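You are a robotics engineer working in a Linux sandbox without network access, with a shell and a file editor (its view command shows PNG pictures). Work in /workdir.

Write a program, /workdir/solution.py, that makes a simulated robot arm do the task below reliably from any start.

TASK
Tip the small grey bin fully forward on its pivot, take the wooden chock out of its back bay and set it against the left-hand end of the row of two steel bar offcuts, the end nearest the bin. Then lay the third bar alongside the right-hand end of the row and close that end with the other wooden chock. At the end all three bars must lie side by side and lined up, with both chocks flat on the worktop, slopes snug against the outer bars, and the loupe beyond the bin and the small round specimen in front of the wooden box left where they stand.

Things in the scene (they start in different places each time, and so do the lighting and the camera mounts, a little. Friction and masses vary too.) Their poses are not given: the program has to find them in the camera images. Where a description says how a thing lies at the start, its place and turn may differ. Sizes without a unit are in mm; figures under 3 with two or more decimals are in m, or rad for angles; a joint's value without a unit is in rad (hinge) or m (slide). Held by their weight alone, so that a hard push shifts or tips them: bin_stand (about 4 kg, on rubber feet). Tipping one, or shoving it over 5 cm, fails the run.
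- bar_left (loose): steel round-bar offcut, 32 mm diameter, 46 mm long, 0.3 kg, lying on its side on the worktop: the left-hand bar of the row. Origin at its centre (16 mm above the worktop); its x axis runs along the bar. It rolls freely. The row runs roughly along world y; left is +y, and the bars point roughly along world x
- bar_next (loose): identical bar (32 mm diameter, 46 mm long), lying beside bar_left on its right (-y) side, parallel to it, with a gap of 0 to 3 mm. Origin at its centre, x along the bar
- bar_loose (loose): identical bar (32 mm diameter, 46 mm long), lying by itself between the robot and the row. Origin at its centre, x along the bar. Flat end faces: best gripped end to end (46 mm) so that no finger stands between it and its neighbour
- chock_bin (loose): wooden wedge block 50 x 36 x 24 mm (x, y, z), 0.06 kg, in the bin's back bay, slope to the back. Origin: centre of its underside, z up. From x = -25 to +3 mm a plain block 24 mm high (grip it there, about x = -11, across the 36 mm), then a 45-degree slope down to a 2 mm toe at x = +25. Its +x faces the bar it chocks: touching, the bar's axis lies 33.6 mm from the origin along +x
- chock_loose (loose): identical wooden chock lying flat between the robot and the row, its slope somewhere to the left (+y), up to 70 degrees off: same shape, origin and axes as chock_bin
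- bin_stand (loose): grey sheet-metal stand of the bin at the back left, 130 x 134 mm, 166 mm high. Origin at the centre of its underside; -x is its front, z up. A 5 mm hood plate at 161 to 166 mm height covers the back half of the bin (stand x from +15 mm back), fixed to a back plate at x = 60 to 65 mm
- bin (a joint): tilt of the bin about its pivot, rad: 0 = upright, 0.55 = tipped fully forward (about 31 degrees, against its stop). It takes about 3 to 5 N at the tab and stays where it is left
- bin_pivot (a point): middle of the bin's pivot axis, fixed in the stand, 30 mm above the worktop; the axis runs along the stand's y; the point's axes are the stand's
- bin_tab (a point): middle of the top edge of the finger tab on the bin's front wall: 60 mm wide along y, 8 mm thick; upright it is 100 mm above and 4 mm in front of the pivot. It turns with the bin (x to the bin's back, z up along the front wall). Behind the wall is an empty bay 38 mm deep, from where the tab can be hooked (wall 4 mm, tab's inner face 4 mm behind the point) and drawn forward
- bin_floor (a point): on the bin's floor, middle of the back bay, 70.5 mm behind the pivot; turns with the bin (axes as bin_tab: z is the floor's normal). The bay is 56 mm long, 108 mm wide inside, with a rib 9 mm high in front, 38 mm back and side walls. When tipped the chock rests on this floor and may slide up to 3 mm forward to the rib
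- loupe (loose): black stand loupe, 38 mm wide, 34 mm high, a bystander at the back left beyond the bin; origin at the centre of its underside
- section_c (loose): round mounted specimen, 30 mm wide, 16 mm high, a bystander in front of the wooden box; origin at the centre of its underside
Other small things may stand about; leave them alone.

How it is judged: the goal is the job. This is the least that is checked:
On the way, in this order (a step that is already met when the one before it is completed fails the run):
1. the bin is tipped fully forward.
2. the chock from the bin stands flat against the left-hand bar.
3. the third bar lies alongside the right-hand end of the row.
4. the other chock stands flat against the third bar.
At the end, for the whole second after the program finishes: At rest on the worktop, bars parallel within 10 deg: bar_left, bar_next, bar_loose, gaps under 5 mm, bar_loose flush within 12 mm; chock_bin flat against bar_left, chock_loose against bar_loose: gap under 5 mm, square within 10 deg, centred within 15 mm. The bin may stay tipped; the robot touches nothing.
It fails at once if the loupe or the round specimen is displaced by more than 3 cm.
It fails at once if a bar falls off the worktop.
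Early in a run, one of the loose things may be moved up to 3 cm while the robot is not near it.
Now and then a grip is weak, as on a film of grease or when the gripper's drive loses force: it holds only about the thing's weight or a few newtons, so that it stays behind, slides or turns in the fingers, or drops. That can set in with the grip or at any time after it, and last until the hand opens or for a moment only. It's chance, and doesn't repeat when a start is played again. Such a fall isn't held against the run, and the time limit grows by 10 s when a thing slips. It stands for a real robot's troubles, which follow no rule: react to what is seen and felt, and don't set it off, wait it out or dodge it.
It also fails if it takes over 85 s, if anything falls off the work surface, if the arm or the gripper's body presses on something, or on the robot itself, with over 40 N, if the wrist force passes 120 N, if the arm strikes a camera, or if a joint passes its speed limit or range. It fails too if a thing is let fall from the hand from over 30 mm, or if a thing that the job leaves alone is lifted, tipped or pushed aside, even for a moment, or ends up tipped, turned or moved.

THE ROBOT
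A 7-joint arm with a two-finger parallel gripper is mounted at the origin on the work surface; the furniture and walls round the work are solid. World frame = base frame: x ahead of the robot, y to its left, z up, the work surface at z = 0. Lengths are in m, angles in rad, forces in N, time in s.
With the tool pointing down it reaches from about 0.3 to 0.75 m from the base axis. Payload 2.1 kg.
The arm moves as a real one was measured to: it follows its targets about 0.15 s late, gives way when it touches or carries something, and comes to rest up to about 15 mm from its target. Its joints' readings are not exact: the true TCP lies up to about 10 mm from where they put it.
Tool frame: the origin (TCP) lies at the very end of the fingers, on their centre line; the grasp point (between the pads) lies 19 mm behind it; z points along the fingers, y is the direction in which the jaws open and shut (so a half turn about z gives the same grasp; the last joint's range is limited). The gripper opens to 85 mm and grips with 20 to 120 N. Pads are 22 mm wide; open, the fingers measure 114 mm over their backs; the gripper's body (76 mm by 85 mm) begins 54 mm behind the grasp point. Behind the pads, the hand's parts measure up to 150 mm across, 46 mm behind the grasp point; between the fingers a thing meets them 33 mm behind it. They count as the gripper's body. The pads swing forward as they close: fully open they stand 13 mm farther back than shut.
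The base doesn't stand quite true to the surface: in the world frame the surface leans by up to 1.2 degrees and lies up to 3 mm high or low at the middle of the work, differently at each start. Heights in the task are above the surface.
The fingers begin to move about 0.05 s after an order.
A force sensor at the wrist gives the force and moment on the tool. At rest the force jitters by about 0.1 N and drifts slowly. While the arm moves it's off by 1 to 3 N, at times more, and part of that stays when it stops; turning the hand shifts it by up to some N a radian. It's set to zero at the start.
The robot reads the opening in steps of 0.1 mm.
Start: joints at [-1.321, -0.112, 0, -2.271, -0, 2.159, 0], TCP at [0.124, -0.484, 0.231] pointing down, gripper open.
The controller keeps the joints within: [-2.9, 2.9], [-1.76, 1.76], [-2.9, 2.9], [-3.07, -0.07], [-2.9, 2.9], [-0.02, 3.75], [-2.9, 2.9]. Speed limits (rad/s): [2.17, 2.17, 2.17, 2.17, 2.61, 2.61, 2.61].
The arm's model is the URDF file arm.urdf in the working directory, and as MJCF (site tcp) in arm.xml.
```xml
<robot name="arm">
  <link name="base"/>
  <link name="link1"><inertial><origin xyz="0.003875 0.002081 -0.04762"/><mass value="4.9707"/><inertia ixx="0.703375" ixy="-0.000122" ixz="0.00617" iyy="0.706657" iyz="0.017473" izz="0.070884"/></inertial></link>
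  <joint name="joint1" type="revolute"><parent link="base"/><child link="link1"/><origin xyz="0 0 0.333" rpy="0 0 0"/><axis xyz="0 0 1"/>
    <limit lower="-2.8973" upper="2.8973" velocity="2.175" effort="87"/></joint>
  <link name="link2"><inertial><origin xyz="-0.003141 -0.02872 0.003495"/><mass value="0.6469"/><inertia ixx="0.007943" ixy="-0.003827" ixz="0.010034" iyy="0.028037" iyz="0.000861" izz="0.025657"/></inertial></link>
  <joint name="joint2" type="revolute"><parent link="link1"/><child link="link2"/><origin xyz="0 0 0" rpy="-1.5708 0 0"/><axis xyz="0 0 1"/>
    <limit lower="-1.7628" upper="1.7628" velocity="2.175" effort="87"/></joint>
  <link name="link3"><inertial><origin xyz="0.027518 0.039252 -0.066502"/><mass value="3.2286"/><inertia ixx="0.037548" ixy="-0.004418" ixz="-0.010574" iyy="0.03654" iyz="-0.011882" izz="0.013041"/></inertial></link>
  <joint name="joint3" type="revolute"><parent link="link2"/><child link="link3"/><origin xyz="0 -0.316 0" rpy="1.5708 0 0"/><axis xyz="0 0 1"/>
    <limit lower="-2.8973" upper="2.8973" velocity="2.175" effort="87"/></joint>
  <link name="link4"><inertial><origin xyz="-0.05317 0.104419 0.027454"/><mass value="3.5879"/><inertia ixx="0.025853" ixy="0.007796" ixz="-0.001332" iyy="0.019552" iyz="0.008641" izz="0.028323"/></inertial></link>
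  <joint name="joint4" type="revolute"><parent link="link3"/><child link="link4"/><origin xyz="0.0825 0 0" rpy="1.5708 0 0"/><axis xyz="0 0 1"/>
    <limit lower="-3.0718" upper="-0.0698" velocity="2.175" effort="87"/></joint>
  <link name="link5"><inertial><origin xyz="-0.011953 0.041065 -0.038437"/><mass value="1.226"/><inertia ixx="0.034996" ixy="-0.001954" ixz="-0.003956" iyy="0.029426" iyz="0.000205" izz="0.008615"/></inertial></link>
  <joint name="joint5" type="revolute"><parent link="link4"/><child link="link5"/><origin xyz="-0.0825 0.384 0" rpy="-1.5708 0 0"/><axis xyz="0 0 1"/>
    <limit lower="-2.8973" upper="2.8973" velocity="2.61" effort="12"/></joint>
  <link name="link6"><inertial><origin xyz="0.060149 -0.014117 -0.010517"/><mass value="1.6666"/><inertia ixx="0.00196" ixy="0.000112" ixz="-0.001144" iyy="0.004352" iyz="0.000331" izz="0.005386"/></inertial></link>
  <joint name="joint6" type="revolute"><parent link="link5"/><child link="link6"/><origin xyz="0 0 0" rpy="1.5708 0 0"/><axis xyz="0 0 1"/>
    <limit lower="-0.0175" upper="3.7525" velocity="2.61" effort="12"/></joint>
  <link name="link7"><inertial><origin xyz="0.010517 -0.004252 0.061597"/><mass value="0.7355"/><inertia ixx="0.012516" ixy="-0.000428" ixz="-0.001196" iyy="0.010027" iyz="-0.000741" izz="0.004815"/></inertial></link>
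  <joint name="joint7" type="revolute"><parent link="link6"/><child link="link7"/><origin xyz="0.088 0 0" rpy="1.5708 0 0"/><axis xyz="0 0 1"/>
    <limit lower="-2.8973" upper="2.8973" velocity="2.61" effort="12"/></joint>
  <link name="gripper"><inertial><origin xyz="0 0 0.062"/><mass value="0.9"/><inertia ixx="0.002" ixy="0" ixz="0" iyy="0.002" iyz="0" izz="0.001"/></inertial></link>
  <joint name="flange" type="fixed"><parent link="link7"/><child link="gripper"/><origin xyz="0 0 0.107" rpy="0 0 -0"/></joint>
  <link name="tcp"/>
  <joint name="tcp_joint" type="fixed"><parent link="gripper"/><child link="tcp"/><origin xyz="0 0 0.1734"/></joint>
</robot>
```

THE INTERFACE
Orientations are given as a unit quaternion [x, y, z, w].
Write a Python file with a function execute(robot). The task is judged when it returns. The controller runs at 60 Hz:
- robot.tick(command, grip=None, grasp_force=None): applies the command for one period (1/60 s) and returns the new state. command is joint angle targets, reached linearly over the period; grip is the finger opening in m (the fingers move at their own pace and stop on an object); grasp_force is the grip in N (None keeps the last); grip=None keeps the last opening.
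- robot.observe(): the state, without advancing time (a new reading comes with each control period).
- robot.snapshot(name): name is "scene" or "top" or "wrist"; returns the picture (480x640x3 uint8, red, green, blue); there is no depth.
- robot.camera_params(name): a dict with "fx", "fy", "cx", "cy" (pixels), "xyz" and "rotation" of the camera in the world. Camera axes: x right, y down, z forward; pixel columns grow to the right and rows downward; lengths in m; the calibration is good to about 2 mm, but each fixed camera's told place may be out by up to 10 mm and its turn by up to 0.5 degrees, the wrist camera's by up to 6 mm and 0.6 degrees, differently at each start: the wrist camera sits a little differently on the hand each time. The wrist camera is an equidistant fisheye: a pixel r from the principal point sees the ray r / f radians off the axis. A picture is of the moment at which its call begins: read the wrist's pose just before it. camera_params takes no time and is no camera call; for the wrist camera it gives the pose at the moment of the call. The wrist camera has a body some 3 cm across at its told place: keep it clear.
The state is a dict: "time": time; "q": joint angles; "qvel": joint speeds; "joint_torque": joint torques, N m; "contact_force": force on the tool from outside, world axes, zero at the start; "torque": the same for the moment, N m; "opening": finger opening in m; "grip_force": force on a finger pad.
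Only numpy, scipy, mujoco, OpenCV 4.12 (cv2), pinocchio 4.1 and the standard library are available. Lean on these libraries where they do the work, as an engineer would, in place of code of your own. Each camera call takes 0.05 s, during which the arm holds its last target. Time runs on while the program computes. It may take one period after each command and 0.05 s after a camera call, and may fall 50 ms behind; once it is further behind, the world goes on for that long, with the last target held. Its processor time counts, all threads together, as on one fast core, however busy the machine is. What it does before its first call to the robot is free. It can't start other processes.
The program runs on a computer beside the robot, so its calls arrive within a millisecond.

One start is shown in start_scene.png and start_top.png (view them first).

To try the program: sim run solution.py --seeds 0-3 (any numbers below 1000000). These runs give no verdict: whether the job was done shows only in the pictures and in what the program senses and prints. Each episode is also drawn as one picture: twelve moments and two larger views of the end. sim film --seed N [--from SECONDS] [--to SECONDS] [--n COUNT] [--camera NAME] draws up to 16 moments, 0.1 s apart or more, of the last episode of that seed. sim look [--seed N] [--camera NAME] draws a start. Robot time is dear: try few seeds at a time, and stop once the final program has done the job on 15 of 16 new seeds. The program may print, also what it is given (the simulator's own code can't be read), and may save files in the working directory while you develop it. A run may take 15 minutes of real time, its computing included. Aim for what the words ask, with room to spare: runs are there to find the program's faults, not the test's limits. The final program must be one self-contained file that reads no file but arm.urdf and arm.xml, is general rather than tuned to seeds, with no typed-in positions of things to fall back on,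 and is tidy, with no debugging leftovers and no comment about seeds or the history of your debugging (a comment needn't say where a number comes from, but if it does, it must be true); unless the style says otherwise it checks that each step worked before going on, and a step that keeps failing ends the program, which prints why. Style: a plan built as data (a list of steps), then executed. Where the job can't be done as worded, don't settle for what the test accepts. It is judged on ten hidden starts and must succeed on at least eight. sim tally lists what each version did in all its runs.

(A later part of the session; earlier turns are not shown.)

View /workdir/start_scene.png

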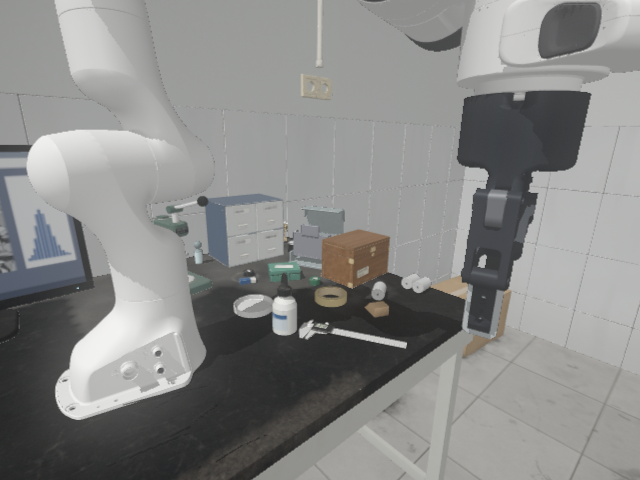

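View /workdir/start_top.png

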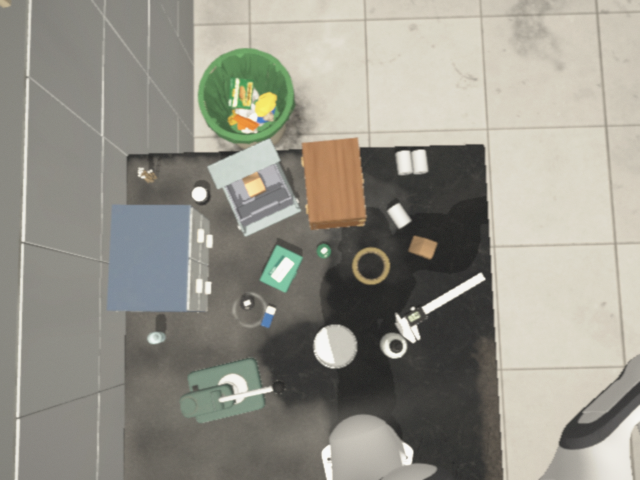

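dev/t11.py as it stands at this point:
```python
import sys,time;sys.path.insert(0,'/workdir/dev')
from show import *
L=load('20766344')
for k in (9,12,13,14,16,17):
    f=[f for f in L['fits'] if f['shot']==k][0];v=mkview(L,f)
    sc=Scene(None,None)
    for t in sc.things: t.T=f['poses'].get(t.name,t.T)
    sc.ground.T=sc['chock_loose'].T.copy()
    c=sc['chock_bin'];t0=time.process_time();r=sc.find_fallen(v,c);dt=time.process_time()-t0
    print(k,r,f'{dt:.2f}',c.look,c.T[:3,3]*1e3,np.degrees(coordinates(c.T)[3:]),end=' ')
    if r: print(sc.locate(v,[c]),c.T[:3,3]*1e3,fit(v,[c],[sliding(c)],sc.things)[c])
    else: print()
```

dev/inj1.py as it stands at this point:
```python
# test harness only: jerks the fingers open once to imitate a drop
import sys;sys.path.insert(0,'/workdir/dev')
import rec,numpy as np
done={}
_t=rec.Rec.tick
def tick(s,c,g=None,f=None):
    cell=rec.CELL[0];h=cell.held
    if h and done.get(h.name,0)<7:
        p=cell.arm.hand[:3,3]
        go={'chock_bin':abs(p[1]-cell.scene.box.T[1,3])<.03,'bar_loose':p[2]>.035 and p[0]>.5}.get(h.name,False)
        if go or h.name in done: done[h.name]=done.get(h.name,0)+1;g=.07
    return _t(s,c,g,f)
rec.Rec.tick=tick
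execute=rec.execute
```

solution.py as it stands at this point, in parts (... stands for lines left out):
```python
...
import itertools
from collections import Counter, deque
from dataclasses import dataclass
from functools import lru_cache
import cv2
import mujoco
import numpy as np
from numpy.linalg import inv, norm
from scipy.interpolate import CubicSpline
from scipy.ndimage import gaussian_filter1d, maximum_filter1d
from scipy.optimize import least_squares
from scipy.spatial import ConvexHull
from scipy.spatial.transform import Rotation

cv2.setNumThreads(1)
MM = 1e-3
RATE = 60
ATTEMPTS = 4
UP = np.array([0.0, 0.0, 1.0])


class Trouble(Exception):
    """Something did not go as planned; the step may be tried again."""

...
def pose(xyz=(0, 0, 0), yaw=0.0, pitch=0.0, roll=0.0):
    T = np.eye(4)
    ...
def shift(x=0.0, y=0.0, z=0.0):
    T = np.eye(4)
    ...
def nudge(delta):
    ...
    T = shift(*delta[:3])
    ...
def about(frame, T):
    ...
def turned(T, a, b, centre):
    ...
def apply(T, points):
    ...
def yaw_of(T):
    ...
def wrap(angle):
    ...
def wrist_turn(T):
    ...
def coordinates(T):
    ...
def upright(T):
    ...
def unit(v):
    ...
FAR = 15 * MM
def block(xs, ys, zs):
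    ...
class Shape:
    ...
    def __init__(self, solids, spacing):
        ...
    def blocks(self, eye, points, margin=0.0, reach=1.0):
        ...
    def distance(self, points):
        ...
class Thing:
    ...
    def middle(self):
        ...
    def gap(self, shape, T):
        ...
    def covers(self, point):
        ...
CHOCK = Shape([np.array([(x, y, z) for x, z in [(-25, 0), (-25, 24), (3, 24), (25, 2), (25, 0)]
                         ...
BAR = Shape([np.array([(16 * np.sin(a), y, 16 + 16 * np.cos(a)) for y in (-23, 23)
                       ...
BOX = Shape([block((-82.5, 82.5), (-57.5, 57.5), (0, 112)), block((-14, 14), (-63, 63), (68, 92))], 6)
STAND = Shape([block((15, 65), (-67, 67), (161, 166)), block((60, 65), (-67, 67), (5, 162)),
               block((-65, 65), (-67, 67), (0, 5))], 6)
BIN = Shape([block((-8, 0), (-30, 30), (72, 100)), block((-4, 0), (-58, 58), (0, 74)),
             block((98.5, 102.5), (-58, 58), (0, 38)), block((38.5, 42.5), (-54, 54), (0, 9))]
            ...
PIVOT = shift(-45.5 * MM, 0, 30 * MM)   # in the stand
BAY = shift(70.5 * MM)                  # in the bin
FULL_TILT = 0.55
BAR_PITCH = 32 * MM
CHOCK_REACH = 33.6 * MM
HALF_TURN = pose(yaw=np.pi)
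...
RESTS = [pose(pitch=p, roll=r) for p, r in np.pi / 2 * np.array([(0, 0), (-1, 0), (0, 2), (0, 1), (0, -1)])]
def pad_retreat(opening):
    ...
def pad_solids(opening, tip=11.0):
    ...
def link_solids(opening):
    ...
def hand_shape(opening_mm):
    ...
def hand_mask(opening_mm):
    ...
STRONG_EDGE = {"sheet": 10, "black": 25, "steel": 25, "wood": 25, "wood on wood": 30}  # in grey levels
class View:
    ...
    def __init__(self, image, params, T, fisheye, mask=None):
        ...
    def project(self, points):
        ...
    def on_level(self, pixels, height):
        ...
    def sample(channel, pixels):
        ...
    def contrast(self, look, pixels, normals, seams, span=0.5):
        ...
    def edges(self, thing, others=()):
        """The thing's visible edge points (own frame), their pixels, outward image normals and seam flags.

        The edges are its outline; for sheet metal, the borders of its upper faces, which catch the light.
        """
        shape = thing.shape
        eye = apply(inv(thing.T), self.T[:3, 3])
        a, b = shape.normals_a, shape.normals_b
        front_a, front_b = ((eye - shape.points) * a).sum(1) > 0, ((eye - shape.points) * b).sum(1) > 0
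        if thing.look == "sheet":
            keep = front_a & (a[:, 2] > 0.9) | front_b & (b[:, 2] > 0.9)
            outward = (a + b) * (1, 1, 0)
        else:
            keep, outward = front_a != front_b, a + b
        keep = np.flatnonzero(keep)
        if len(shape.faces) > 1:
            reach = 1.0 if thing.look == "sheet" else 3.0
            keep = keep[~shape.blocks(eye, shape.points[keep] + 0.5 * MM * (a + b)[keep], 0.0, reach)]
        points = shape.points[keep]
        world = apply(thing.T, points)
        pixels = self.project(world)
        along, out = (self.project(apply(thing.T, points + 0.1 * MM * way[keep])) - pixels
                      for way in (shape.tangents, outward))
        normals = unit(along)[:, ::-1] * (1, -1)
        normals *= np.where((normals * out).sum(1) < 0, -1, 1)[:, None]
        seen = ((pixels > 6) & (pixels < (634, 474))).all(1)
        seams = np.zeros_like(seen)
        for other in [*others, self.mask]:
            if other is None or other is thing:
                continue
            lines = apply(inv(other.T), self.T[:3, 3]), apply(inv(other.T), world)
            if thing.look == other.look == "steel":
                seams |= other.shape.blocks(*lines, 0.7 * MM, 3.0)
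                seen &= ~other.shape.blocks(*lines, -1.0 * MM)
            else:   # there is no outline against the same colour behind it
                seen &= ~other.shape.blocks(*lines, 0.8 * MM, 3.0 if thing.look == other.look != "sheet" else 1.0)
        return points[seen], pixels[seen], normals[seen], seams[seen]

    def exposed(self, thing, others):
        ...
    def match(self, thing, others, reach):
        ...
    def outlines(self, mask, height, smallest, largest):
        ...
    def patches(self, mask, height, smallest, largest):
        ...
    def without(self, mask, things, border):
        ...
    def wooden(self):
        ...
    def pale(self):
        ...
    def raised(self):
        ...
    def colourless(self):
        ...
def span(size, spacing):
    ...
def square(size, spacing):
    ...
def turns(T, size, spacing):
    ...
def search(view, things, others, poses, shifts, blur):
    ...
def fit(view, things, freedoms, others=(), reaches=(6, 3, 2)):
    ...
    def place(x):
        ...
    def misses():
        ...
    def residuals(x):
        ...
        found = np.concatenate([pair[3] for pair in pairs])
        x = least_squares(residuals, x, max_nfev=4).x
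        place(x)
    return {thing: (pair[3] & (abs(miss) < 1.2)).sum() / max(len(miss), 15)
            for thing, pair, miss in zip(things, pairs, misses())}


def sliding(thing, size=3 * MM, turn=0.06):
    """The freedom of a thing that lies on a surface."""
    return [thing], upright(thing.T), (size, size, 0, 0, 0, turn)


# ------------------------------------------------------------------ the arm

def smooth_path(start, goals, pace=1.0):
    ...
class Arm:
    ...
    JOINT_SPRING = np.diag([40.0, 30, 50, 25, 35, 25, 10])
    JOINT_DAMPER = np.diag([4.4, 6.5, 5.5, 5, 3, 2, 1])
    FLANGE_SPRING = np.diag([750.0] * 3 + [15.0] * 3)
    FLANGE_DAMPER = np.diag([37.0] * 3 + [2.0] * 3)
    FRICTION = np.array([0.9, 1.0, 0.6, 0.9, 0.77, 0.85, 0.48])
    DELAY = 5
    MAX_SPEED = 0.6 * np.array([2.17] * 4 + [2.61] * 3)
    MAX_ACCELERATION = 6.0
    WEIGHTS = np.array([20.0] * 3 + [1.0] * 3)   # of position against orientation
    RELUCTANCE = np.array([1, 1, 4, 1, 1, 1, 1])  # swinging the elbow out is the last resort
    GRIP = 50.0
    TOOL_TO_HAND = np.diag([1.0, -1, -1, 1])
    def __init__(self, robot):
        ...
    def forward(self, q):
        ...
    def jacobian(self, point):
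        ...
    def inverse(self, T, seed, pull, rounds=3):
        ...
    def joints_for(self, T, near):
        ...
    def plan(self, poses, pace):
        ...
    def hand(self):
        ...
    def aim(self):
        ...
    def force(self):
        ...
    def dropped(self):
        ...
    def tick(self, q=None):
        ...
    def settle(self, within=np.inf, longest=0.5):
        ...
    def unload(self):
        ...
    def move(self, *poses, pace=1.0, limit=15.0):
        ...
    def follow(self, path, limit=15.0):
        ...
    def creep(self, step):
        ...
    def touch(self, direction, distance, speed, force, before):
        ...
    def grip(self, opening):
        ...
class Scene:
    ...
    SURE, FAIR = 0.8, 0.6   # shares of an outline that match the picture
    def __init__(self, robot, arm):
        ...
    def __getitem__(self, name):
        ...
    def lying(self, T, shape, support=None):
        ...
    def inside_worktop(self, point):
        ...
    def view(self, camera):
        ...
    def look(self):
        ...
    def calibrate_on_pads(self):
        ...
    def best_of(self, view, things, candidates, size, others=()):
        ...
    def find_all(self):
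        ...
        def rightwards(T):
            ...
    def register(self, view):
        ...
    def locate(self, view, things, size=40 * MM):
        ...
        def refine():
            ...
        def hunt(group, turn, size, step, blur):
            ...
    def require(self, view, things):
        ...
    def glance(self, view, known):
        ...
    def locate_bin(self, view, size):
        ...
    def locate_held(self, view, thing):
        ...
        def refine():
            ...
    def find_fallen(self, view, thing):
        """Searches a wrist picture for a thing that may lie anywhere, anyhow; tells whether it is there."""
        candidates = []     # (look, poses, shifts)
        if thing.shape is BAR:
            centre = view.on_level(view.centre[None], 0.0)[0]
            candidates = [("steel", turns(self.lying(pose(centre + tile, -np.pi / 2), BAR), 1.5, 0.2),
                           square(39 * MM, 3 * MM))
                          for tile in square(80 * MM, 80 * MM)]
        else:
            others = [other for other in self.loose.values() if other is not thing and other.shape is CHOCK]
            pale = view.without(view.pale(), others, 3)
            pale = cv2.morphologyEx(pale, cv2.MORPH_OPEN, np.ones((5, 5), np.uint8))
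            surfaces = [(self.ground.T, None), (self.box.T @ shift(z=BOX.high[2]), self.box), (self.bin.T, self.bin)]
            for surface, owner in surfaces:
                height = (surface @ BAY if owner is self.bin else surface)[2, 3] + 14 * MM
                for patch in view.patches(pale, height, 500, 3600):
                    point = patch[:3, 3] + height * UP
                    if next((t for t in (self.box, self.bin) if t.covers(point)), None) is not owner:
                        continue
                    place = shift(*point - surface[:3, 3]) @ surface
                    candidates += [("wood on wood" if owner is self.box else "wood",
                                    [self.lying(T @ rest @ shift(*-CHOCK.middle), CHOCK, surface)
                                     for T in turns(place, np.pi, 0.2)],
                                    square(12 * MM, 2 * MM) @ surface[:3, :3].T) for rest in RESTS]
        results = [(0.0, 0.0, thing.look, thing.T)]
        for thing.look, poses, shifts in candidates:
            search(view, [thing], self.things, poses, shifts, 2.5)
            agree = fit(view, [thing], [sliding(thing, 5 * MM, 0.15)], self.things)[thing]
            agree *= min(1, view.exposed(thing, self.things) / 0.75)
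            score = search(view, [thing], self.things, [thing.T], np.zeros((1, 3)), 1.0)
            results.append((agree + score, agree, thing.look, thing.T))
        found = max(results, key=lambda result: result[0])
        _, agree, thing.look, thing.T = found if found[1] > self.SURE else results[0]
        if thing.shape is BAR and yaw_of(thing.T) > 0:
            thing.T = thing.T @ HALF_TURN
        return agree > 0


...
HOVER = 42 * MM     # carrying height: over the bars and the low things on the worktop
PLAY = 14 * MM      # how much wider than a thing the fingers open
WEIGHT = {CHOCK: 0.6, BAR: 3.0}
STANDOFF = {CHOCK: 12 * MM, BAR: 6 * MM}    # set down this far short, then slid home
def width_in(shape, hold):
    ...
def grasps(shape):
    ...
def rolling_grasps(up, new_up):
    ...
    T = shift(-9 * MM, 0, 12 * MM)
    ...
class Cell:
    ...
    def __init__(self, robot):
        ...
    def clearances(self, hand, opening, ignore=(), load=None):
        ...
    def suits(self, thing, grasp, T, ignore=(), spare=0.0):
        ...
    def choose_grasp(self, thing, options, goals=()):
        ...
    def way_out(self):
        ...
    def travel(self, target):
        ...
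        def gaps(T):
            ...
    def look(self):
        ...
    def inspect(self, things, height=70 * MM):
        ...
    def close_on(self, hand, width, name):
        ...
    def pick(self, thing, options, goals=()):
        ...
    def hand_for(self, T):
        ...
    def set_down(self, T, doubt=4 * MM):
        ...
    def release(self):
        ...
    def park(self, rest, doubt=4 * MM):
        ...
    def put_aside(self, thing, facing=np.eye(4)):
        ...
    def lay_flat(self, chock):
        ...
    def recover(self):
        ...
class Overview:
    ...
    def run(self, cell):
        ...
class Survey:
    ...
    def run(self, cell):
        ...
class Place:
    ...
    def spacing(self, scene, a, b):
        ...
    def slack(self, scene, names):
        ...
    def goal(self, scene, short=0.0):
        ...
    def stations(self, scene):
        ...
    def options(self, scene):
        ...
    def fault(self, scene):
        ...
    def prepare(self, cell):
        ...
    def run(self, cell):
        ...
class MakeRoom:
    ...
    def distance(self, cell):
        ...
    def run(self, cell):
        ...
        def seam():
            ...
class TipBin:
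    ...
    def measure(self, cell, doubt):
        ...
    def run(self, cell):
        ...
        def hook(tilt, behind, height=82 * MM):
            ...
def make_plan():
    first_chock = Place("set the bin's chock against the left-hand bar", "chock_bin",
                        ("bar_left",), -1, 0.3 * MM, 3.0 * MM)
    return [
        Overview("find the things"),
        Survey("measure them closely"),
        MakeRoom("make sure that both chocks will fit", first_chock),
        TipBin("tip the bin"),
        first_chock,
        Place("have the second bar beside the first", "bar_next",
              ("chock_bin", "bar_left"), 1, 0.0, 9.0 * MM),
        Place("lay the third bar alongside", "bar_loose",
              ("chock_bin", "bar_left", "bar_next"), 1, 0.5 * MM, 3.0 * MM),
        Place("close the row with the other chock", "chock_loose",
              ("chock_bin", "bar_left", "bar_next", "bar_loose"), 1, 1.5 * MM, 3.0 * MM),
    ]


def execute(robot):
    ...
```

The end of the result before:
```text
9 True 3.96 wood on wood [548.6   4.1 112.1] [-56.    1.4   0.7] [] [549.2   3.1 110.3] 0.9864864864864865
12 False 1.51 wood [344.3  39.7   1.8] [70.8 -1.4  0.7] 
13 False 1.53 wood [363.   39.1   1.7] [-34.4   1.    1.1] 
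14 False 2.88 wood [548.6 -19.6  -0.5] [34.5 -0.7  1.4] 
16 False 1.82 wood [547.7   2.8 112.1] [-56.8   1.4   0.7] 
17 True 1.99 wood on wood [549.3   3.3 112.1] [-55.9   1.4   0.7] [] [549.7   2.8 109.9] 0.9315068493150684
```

```bash
cd /workdir && cat >> dev/t11.py <<'E'
import solution as S
_f=S.fit
def f2(v,th,*a,**k):
    r=_f(v,th,*a,**k);t=th[0]
    if t.look=='wood on wood': print('   ',t.T[:3,3]*1e3,np.degrees(coordinates(t.T)[3:]),f'{r[t]:.2f}',v.exposed(t,sc.things),search(v,[t],sc.things,[t.T],np.zeros((1,3)),1.))
    return r
S.fit=f2
for k in (12,14,16):
    f=[f for f in L['fits'] if f['shot']==k][0];v=mkview(L,f);print(k)
    for t in sc.things: t.T=f['poses'].get(t.name,t.T)
    sc.find_fallen(v,c)
E
python3 dev/t11.py | tail -18
```

```text
12
    [549.5   2.4 112.1] [-55.9   1.4   0.7] 0.71 0.8414634146341463 0.788853
    [535.3  -8.9 136.8] [-81.9 -88.5 -64.7] 0.38 0.8936170212765957 0.51647604
    [549.8   1.6 136.1] [ -55.4    1.4 -179.3] 0.59 0.8658536585365854 0.5782069
    [542.4  24.3 130.7] [34.9 -0.7 91.4] 0.70 0.8734177215189873 0.5459968
    [556.5   4.9 130.1] [ 35.3  -0.7 -88.6] 0.65 0.8780487804878049 0.5408824
14
    [549.5   4.1 112.1] [-56.5   1.4   0.7] 1.00 0.5853658536585366 0.8379811
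    [535.8  21.6 137.7] [ -81.9  -88.5 -154.5] 0.59 0.7073170731707317 0.50564104
    [549.8   3.  136.1] [ -56.4    1.4 -179.3] 0.61 0.6951219512195121 0.487946
    [562.4  14.4 130.4] [-53.7   1.4  90.7] 0.40 0.6341463414634146 0.35854656
    [528.   19.1 130.6] [-143.8    0.7  -91.4] 0.62 0.6341463414634146 0.5216383
16
    [547.3   2.6 112.1] [-56.1   1.4   0.7] 0.61 0.851063829787234 0.7365013
    [532.8   5.9 137.2] [-81.9 -88.5 -87.5] 0.48 0.7073170731707317 0.5688996
    [539.5  -0.5 136.1] [-147.9    0.6  178.6] 0.52 0.8405797101449275 0.49464363
    [543.7  -1.9 130. ] [-136.1    0.9   88.7] 0.46 0.6721311475409836 0.41835168
    [553.4   8.4 130.2] [ 36.2  -0.7 -88.6] 0.68 0.6973684210526315 0.5064696
```

```bash
cd /workdir && python3 - <<'E'
s=open('solution.py').read()
def rep(a,b):
    global s
    assert s.count(a)==1,(s.count(a),a)
    s=s.replace(a,b)
rep('''            if other is None or other is thing:
''','''            if other is None or other is thing or (thing.look == "wood on wood" and other.shape is BOX):
''')
rep('''def sliding(thing, size=3 * MM, turn=0.06):
    """The freedom of a thing that lies on a surface."""
    return [thing], upright(thing.T), (size, size, 0, 0, 0, turn)''','''def sliding(thing, size=3 * MM, turn=0.06, depth=0.0):
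    """The freedom of a thing that lies on a surface, whose height is known to within `depth`."""
    return [thing], upright(thing.T), (size, size, depth, 0, 0, turn)''')
rep('''sliding(thing, 5 * MM, 0.15)''','''sliding(thing, 5 * MM, 0.15, 1 * MM)''')
open('solution.py','w').write(s)
E
python3 dev/t11.py | head -6
```

```text
9 True 3.69 wood on wood [548.8   3.7 111.3] [-56.1   1.4   0.7] [] [549.    3.3 110.4] 0.9893617021276596
12 True 1.60 wood on wood [550.2   3.2 109.5] [-56.5   1.4   0.7] [] [550.3   3.3 108.5] 0.9512195121951219
13 True 1.46 wood on wood [549.9   2.7 110.8] [-56.2   1.4   0.7] [] [550.1   3.2 108.6] 0.8947368421052632
14 True 2.84 wood on wood [549.6   3.9 111.7] [-56.4   1.4   0.7] [] [549.5   3.6 110.9] 0.9512195121951219
16 True 1.52 wood on wood [547.9   1.9 110. ] [-55.6   1.4   0.7] [] [548.2   1.8 108.2] 0.9148936170212766
17 True 1.68 wood on wood [549.5   3.1 111.1] [-56.    1.4   0.7] [] [549.7   2.9 109.9] 0.9468085106382979
```

```bash
cd /workdir && python3 - <<'E'
s=open('solution.py').read()
def rep(a,b):
    global s
    assert s.count(a)==1,(s.count(a),a)
    s=s.replace(a,b)
rep('''                    if next((t for t in (self.box, self.bin) if t.covers(point)), None) is not owner:
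''','''                    below = next((other for other in (self.box, self.bin) if other.covers(point)), None)
                    if below is not owner or norm((point - thing.middle)[:2]) > 0.16:
''')
rep("ATTEMPTS = 4","ATTEMPTS = 5")
open('solution.py','w').write(s)
E
python3 dev/t11.py | head -3;  sim run dev/inj1.py --seeds 5
```

```text
9 True 1.95 wood on wood [548.8   3.7 111.3] [-56.1   1.4   0.7] [] [549.    3.3 110.4] 0.9893617021276596
12 False 0.73 wood [344.3  39.7   1.8] [70.8 -1.4  0.7] 
13 False 0.69 wood [363.   39.1   1.7] [-34.4   1.    1.1] 
seed 5: ran (59.02 s, 1.7 s of it while the program computed)
  peaks (forces smoothed over 0.04 s; joint_speed as a share of its limit): {'wrist_N': 11.96, 'joint_speed': 0.6}
  printed:
    17.8 s, trying to set the bin's chock against the left-hand bar: the load slipped out of the fingers
    34.9 s, trying to lay the third bar alongside: the load slipped out of the fingers
    Done after 57.6 s.
    final bar_left:(0.0,-0.0,-0) bar_next:(32.0,-2.4,-0) bar_loose:(64.5,-2.9,0) chock_bin:(-33.7,1.0,0) chock_loose:(99.9,-2.4,-180) tilt [-0.007, 0.528] rot [-0.5  1.2  0.3] fix [ 3.9 -1.6  2.5]
    /workdir/dev/runs/21446033.pkl
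seed 5 drawn, picture: /workdir/pics/film_16_5.png
1 run
```

View /workdir/pics/film_16_5.png

```bash
cd /workdir && python3 dev/show.py 21446033 e | tail -52; python3 dev/show.py 21446033 f | tail -8 | cut -c1-330; python3 dev/show.py 21446033 t 54 57 6
```

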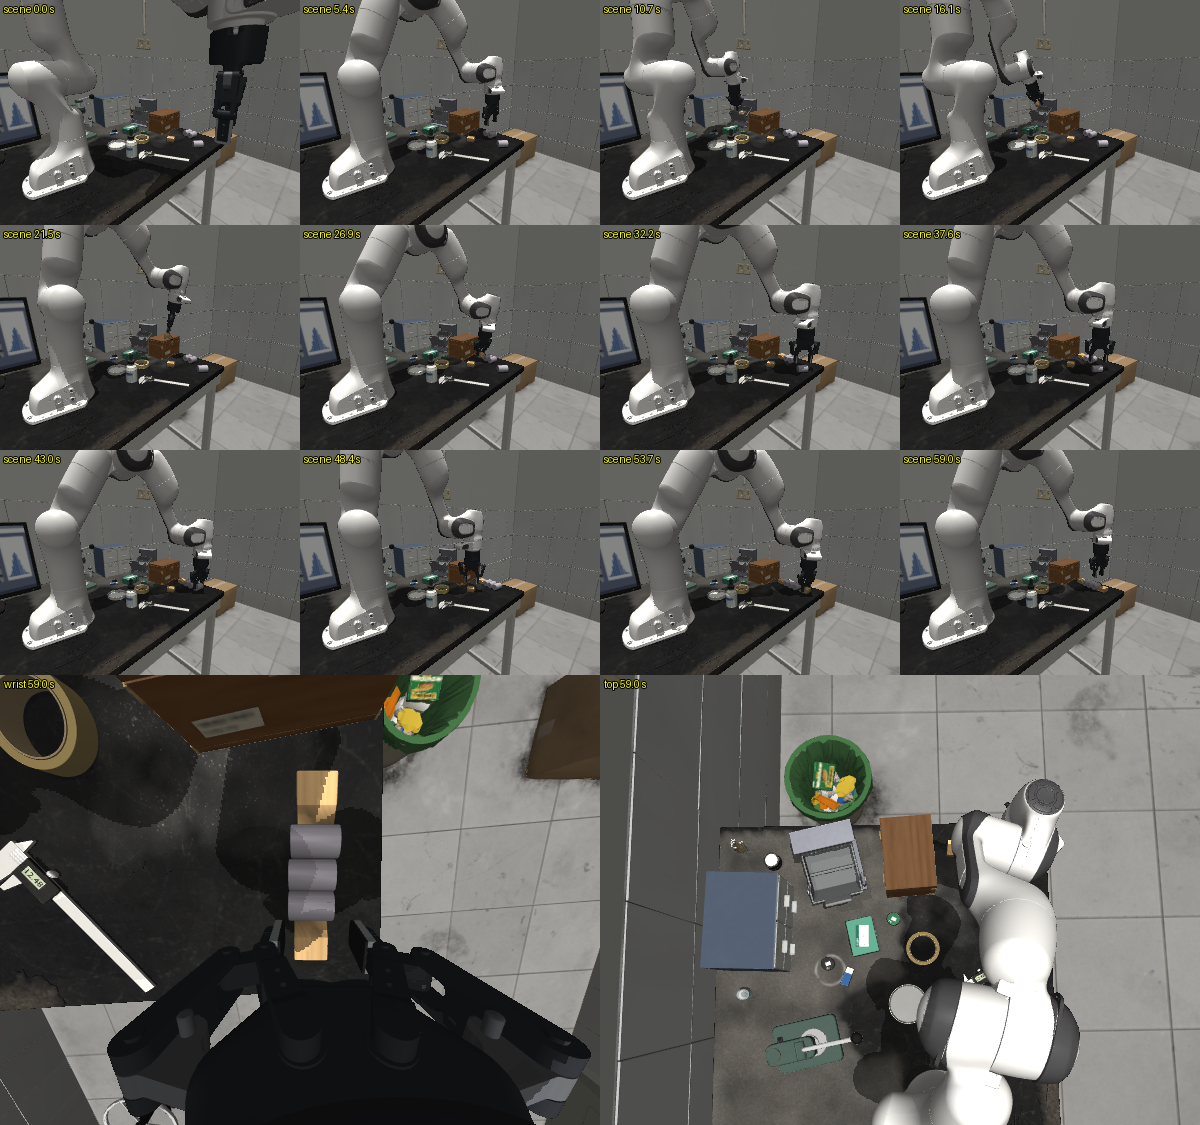

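```text
29.93-30.51 follow  F [ 0.1 -0.1  1.3] max dF 2.0 gf 0
30.51-31.11 follow  F [ 0.  -1.5  1.1] max dF 3.8 gf 0
31.11-31.26 settle  F [ 0.  -0.3 -0.2] max dF 2.0 gf 0
31.26-32.02 follow  F [-0.1 -1.1  0. ] max dF 3.6 gf 0
32.02-32.34 settle  F [ 0.9 -0.5  0.3] max dF 2.0 gf 0
32.34-33.36 follow  F [ 0.5 -0.4 -0.7] max dF 1.5 gf 0
33.36-33.51 settle  F [ 0.7 -0.3 -0. ] max dF 1.2 gf 0
33.51-33.74 grip 0.045298000000000005 F [ 0.4 -0.3 -0.4] max dF 10.8 gf 54
33.74-34.36 follow  F [-0.2  0.   0.7] max dF 8.8 gf 0
34.36-34.86 follow !the load slipped out of the fingers F [ 1.7  1.1 -0.1] max dF 3.9 gf 0
34.86-35.16 settle  F [ 0.5 -0.1 -0.1] max dF 2.3 gf 0
35.16-35.88 follow  F [-0.6 -0.1  0.9] max dF 5.1 gf 0
35.88-36.19 settle  F [ 0.7 -0.4  0.2] max dF 2.2 gf 0
36.19-36.77 settle  F [ 0.4 -0.1 -0.1] max dF 0.6 gf 0
36.77-37.67 follow  F [ 0.2  0.2 -0.8] max dF 4.2 gf 0
37.67-37.82 settle  F [ 0.6 -0.2  0.3] max dF 1.5 gf 0
37.82-38.83 follow  F [ 0.3 -0.4 -0.6] max dF 2.1 gf 0
38.83-38.98 settle  F [ 0.7 -0.2 -0. ] max dF 1.3 gf 0
38.98-39.22 grip 0.045298000000000005 F [-0.4  0.2  2.3] max dF 6.9 gf 54
39.22-39.83 follow  F [ 0.7 -0.2 -1.7] max dF 6.6 gf 53
39.83-40.62 follow  F [ 1.1  0.6 -3. ] max dF 3.3 gf 53
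40.62-40.77 settle  F [ 0.4 -0.3 -2.6] max dF 1.5 gf 53
40.77-41.15 follow  F [ 0.2 -0.1 -2.6] max dF 0.4 gf 53
41.15-42.08 follow  F [ 0.2 -0.2 -3.5] max dF 1.6 gf 53
42.08-42.23 settle  F [ 0.1 -0.1 -2.7] max dF 1.3 gf 53
42.23-42.90 touch True F [ 0.3 -0.  -2.1] max dF 5.7 gf 53
42.90-43.05 settle  F [ 1.1 -0.1 -3. ] max dF 1.2 gf 53
43.05-45.05 follow  F [ 0.2 -1.5 -1.6] max dF 2.9 gf 53
45.05-45.27 settle  F [ 0.4 -1.3 -1.5] max dF 0.4 gf 53
45.27-45.53 grip 0.060066 F [0.2 0.2 0.3] max dF 2.4 gf 0
45.53-46.12 follow  F [0.2 0.4 1.4] max dF 2.3 gf 0
46.12-46.48 follow  F [0.8 1.1 2.2] max dF 4.4 gf 0
46.48-46.63 settle  F [ 0.3 -0.2 -0.2] max dF 3.1 gf 0
46.63-47.94 follow  F [ 0.8  0.2 -0.2] max dF 3.2 gf 0
47.94-48.09 settle  F [ 0.9 -0.4  0. ] max dF 1.0 gf 0
48.09-49.11 follow  F [ 0.5 -0.2 -0.6] max dF 2.3 gf 0
49.11-49.26 settle  F [ 0.5 -0.3 -0.2] max dF 1.4 gf 0
49.26-49.49 grip 0.034932000000000005 F [ 0.3 -0.1 -0.3] max dF 21.4 gf 51
49.49-50.12 follow  F [ 0.6 -0.5  0.5] max dF 8.4 gf 52
50.12-51.41 follow  F [ 0.4 -0.3 -1.3] max dF 4.6 gf 51
51.41-51.56 settle  F [ 0.1  0.2 -0.6] max dF 1.0 gf 51
51.56-51.94 follow  F [ 0.1  0.2 -0.5] max dF 0.6 gf 51
51.94-52.88 follow  F [ 0.3 -0.  -1.1] max dF 2.2 gf 51
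52.88-53.17 settle  F [ 0.1 -0.3 -0.6] max dF 1.2 gf 51
53.17-53.81 touch True F [0.3 0.2 0.3] max dF 5.5 gf 51
53.81-53.96 settle  F [ 0.4 -0.6 -0.3] max dF 1.2 gf 51
53.96-55.96 follow  F [ 0.2 -1.2  0.4] max dF 2.9 gf 52
55.96-56.11 settle  F [ 0.3 -1.2  0.2] max dF 0.2 gf 52
56.11-56.36 grip 0.049984 F [ 0.3 -0.1 -0. ] max dF 1.4 gf 0
56.36-56.92 follow  F [ 0.4 -0.1  1.1] max dF 2.6 gf 0
56.92-57.38 follow  F [0.2 1.6 1.1] max dF 4.4 gf 0
57.38-57.58 settle  F [-0.3 -0.7 -0. ] max dF 2.6 gf 0
21 bar_left [ 582.6 -108.8   -2.9] [-96.1   1.5  -0.4] 1.00| bar_next [ 576.8 -140.7   -3.8] [-96.5   1.5  -0.4] 1.00| hock_bin [587.1 -75.1  -2. ] [-95.6   1.5  -0.3] 1.00| ar_loose [ 573.3 -172.6   -4.6] [-96.    1.5  -0.4] 0.84|
21 ck_loose [460.6 -88.2  -3.7] [25.3 -0.5  1.5] 0.99|
22 ck_loose [462.9 -88.8  -3.1] [25.2 -0.5  1.5] 0.99|
23 ck_loose [ 568.  -218.6   36.5] [83.5 -1.5  0.3] 0.97|
23 bar_next [ 577.2 -140.9   -3.3] [-96.4   1.5  -0.4] 0.98| ar_loose [ 573.6 -172.9   -4.1] [-96.    1.5  -0.4] 1.00|
24 ck_loose [ 568.8 -218.7   -3.6] [84.1 -1.5  0.4] 0.97|
24 bar_next [ 577.2 -141.    -3.4] [-96.2   1.5  -0.4] 0.93| ar_loose [ 573.6 -173.    -4.3] [-95.9   1.5  -0.4] 0.98|
25 bar_left [ 583.2 -104.5   -2.5] [-96.1   1.5  -0.4] 1.00| bar_next [ 577.4 -136.1   -3.3] [-96.3   1.5  -0.4] 0.96| hock_bin [587.7 -71.2  -1.6] [-95.8   1.5  -0.4] 1.00| ar_loose [ 573.4 -168.3   -4.2] [-96.    1.5  -0.4] 0.96| ck_loose [ 570.2 -203.5   -5.1] [84.3 -1.5  0.3] 1.00|
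54.02 [ 568.2 -225.4    0.2] err [ 0.   0.5 -0.3] F [ 0.6 -0.4 -0. ] op 34.9 gf 51.4
54.12 [ 568.2 -225.4    0.2] err [ 0.   0.5 -0.3] F [ 0.1 -0.2 -0.2] op 34.9 gf 51.4
54.23 [ 568.2 -225.4    0.2] err [ 0.   0.7 -0.3] F [ 0.2 -0.2 -0.3] op 34.9 gf 51.4
54.33 [ 568.3 -225.2    0.1] err [ 0.1  0.8 -0.2] F [ 0.1 -0.2 -0.1] op 34.9 gf 51.4
54.42 [ 568.5 -224.7    0.2] err [-0.1  0.7 -0.2] F [ 0.6 -0.2 -0. ] op 34.9 gf 51.4
54.52 [ 568.9 -223.8    0.2] err [-0.4  0.6 -0.2] F [ 0.4 -0.  -0.2] op 34.9 gf 51.4
54.62 [ 569.  -223.     0.1] err [-0.5  0.8 -0. ] F [ 0.2 -0.4  0.1] op 34.9 gf 51.5
54.73 [ 569.2 -222.5    0.1] err [-0.5  1.4  0. ] F [-0.2 -0.7  0.6] op 34.9 gf 51.5
54.83 [ 569.4 -221.8    0. ] err [-0.6  1.9  0.1] F [ 0.  -0.7  1.2] op 34.9 gf 51.6
54.92 [ 569.8 -220.6    0. ] err [-0.8  2.2  0.2] F [ 0.3 -1.   1.4] op 34.9 gf 51.6
55.02 [ 570.1 -218.9    0. ] err [-0.9  1.8  0.2] F [ 0.6 -0.7  2.2] op 34.9 gf 51.6
55.12 [ 570.1 -217.2    0.1] err [-0.8  1.4  0.3] F [ 0.5 -0.7  1.2] op 34.9 gf 51.6
55.23 [ 569.9 -215.7    0.1] err [-0.5  1.2  0.3] F [ 0.6 -0.3  0.8] op 34.9 gf 51.6
55.33 [ 569.8 -214.9    0.1] err [-0.3  1.6  0.3] F [ 0.4 -2.1  0.1] op 34.9 gf 51.6
55.42 [ 569.8 -214.8    0.1] err [-0.2  2.4  0.4] F [ 0.2 -2.4  0.4] op 34.9 gf 51.6
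55.52 [ 569.8 -214.3    0.1] err [-0.1  2.7  0.5] F [ 0.1 -2.7  0.6] op 34.9 gf 51.6
55.62 [ 569.9 -213.1    0.1] err [-0.1  2.   0.4] F [ 0.1 -2.6  1. ] op 34.9 gf 51.6
55.73 [ 569.9 -211.5    0.1] err [-0.   0.8  0.5] F [ 0.2 -2.   0.2] op 34.9 gf 51.6
55.83 [ 570.  -210.7    0.2] err [-0.1  0.2  0.4] F [ 0.2 -1.6  0.3] op 34.9 gf 51.6
55.92 [ 570.  -210.8    0.2] err [-0.1  0.2  0.4] F [ 0.3 -1.2  0.4] op 34.9 gf 51.6
56.02 [ 569.9 -210.8    0.2] err [-0.1  0.2  0.4] F [ 0.2 -1.2  0.3] op 34.9 gf 51.6
56.12 [ 570.  -210.8    0.2] err [-0.1  0.2  0.4] F [ 0.2 -1.2  0.2] op 34.9 gf 51.6
56.23 [ 569.7 -210.5   -0. ] err [ 0.1 -0.1  0.6] F [-0.  -0.2  0.4] op 43.3 gf 0.0
56.33 [ 569.6 -209.9   -0.2] err [ 0.3 -0.6  0.8] F [ 0.3 -0.2 -0.1] op 50.0 gf 0.0
56.42 [ 569.7 -209.9   -0.1] err [ 0.2 -0.7  1.2] F [ 0.2 -0.2 -0.1] op 50.0 gf 0.0
56.52 [ 570.2 -210.1    1.3] err [-0.3 -0.6  5.1] F [-0.2 -0.2 -1.2] op 50.0 gf 0.0
56.62 [ 571.5 -210.6    8.2] err [-1.5 -0.4  8.9] F [-0.5  1.6 -1.1] op 50.0 gf 0.0
56.73 [ 571.3 -210.3   19.9] err [-1.4 -1.   8.5] F [1.5 0.6 0.5] op 50.0 gf 0.0
56.83 [ 570.9 -210.    31.2] err [-0.9 -1.5  3.9] F [ 0.8 -0.6  1.5] op 50.0 gf 0.0
56.92 [ 570.7 -210.2   36.4] err [-0.7 -1.3 -0.1] F [ 0.4 -0.1  1.1] op 50.0 gf 0.0
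```

```bash
cd /workdir && sed -i 's/1, 1.5 \* MM, 3.0 \* MM),/1, 1.5 * MM, 4.0 * MM),/' solution.py && mk(){ sed "s/go=.*/go=h.name=='chock_bin' and $2/" dev/inj1.py > dev/$1.py; }; mk inj2 "p[2]>.125"; mk inj3 "p[1]<cell.scene.box.T[1,3]+.125"; mk inj4 "p[1]<cell.scene.box.T[1,3]-.075"; for k in 2 3 4; do sim run dev/inj$k.py --seeds $((k+4)); done
```

```text
seed 6: ran (88.96 s, 3.32 s of it while the program computed)
  peaks (forces smoothed over 0.04 s; joint_speed as a share of its limit): {'wrist_N': 12.57, 'joint_speed': 0.61}
  printed:
    16.2 s, trying to set the bin's chock against the left-hand bar: the load slipped out of the fingers
    36.2 s, trying to set the bin's chock against the left-hand bar: chock_bin is 3.7 mm from bar_left, 4.8 mm out of line and 0 degrees askew
    51.1 s, trying to lay the third bar alongside: the load slipped out of the fingers
    Done after 87.2 s.
    final bar_left:(-0.0,0.0,0) bar_next:(32.0,-2.3,-1) bar_loose:(64.1,-2.4,0) chock_bin:(-33.9,1.0,0) chock_loose:(98.0,-1.9,-179) tilt [0.022, 0.532] rot [-0.   1.5 -0.3] fix [-0.9 -2.  -4. ]
    /workdir/dev/runs/21880249.pkl
seed 6 drawn, picture: /workdir/pics/film_17_6.png
1 run
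seed 7: ran (43.61 s, 2.54 s of it while the program computed)
  peaks (forces smoothed over 0.04 s; joint_speed as a share of its limit): {'wrist_N': 12.25, 'joint_speed': 0.6}
  printed:
    the row is slid 35 mm to the right
    23.0 s, trying to set the bin's chock against the left-hand bar: the load slipped out of the fingers
    27.7 s, trying to set the bin's chock against the left-hand bar: chock_bin cannot be found
    32.5 s, trying to set the bin's chock against the left-hand bar: chock_bin cannot be found
    37.2 s, trying to set the bin's chock against the left-hand bar: chock_bin cannot be found
    41.9 s, trying to set the bin's chock against the left-hand bar: chock_bin cannot be found
    Stopped: could not set the bin's chock against the left-hand bar in 5 attempts.
    final bar_left:(0.0,0.0,0) bar_next:(33.9,0.6,2) bar_loose:(131.1,-20.8,50) chock_bin:(-264.2,-61.6,97) chock_loose:(-47.2,-98.9,121) tilt [-0.015, 0.535] rot [-0.7  1.6 -0.2] fix [-0.5  1.3 -1.2]
    /workdir/dev/runs/22084420.pkl
seed 7 drawn, picture: /workdir/pics/film_18_7.png
1 run
seed 8: ran (49.28 s, 4.88 s of it while the program computed)
  peaks (forces smoothed over 0.04 s; joint_speed as a share of its limit): {'wrist_N': 12.39, 'joint_speed': 0.6}
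  printed:
    bar_loose is put aside first
    26.5 s, trying to set the bin's chock against the left-hand bar: the load slipped out of the fingers
    31.3 s, trying to set the bin's chock against the left-hand bar: chock_bin cannot be found
    36.8 s, trying to set the bin's chock against the left-hand bar: chock_bin cannot be found
    42.2 s, trying to set the bin's chock against the left-hand bar: chock_bin cannot be found
    47.6 s, trying to set the bin's chock against the left-hand bar: chock_bin cannot be found
    Stopped: could not set the bin's chock against the left-hand bar in 5 attempts.
    final bar_left:(-0.0,0.0,-0) bar_next:(34.0,2.2,-1) bar_loose:(-59.7,-90.0,-0) chock_bin:(-80.3,-9.2,38) chock_loose:(63.6,-102.9,142) tilt [0.011, 0.552] rot [-0.5  1.3  0.4] fix [-2.   1.7 -1. ]
    /workdir/dev/runs/22315421.pkl
seed 8 drawn, picture: /workdir/pics/film_19_8.png
1 run
```

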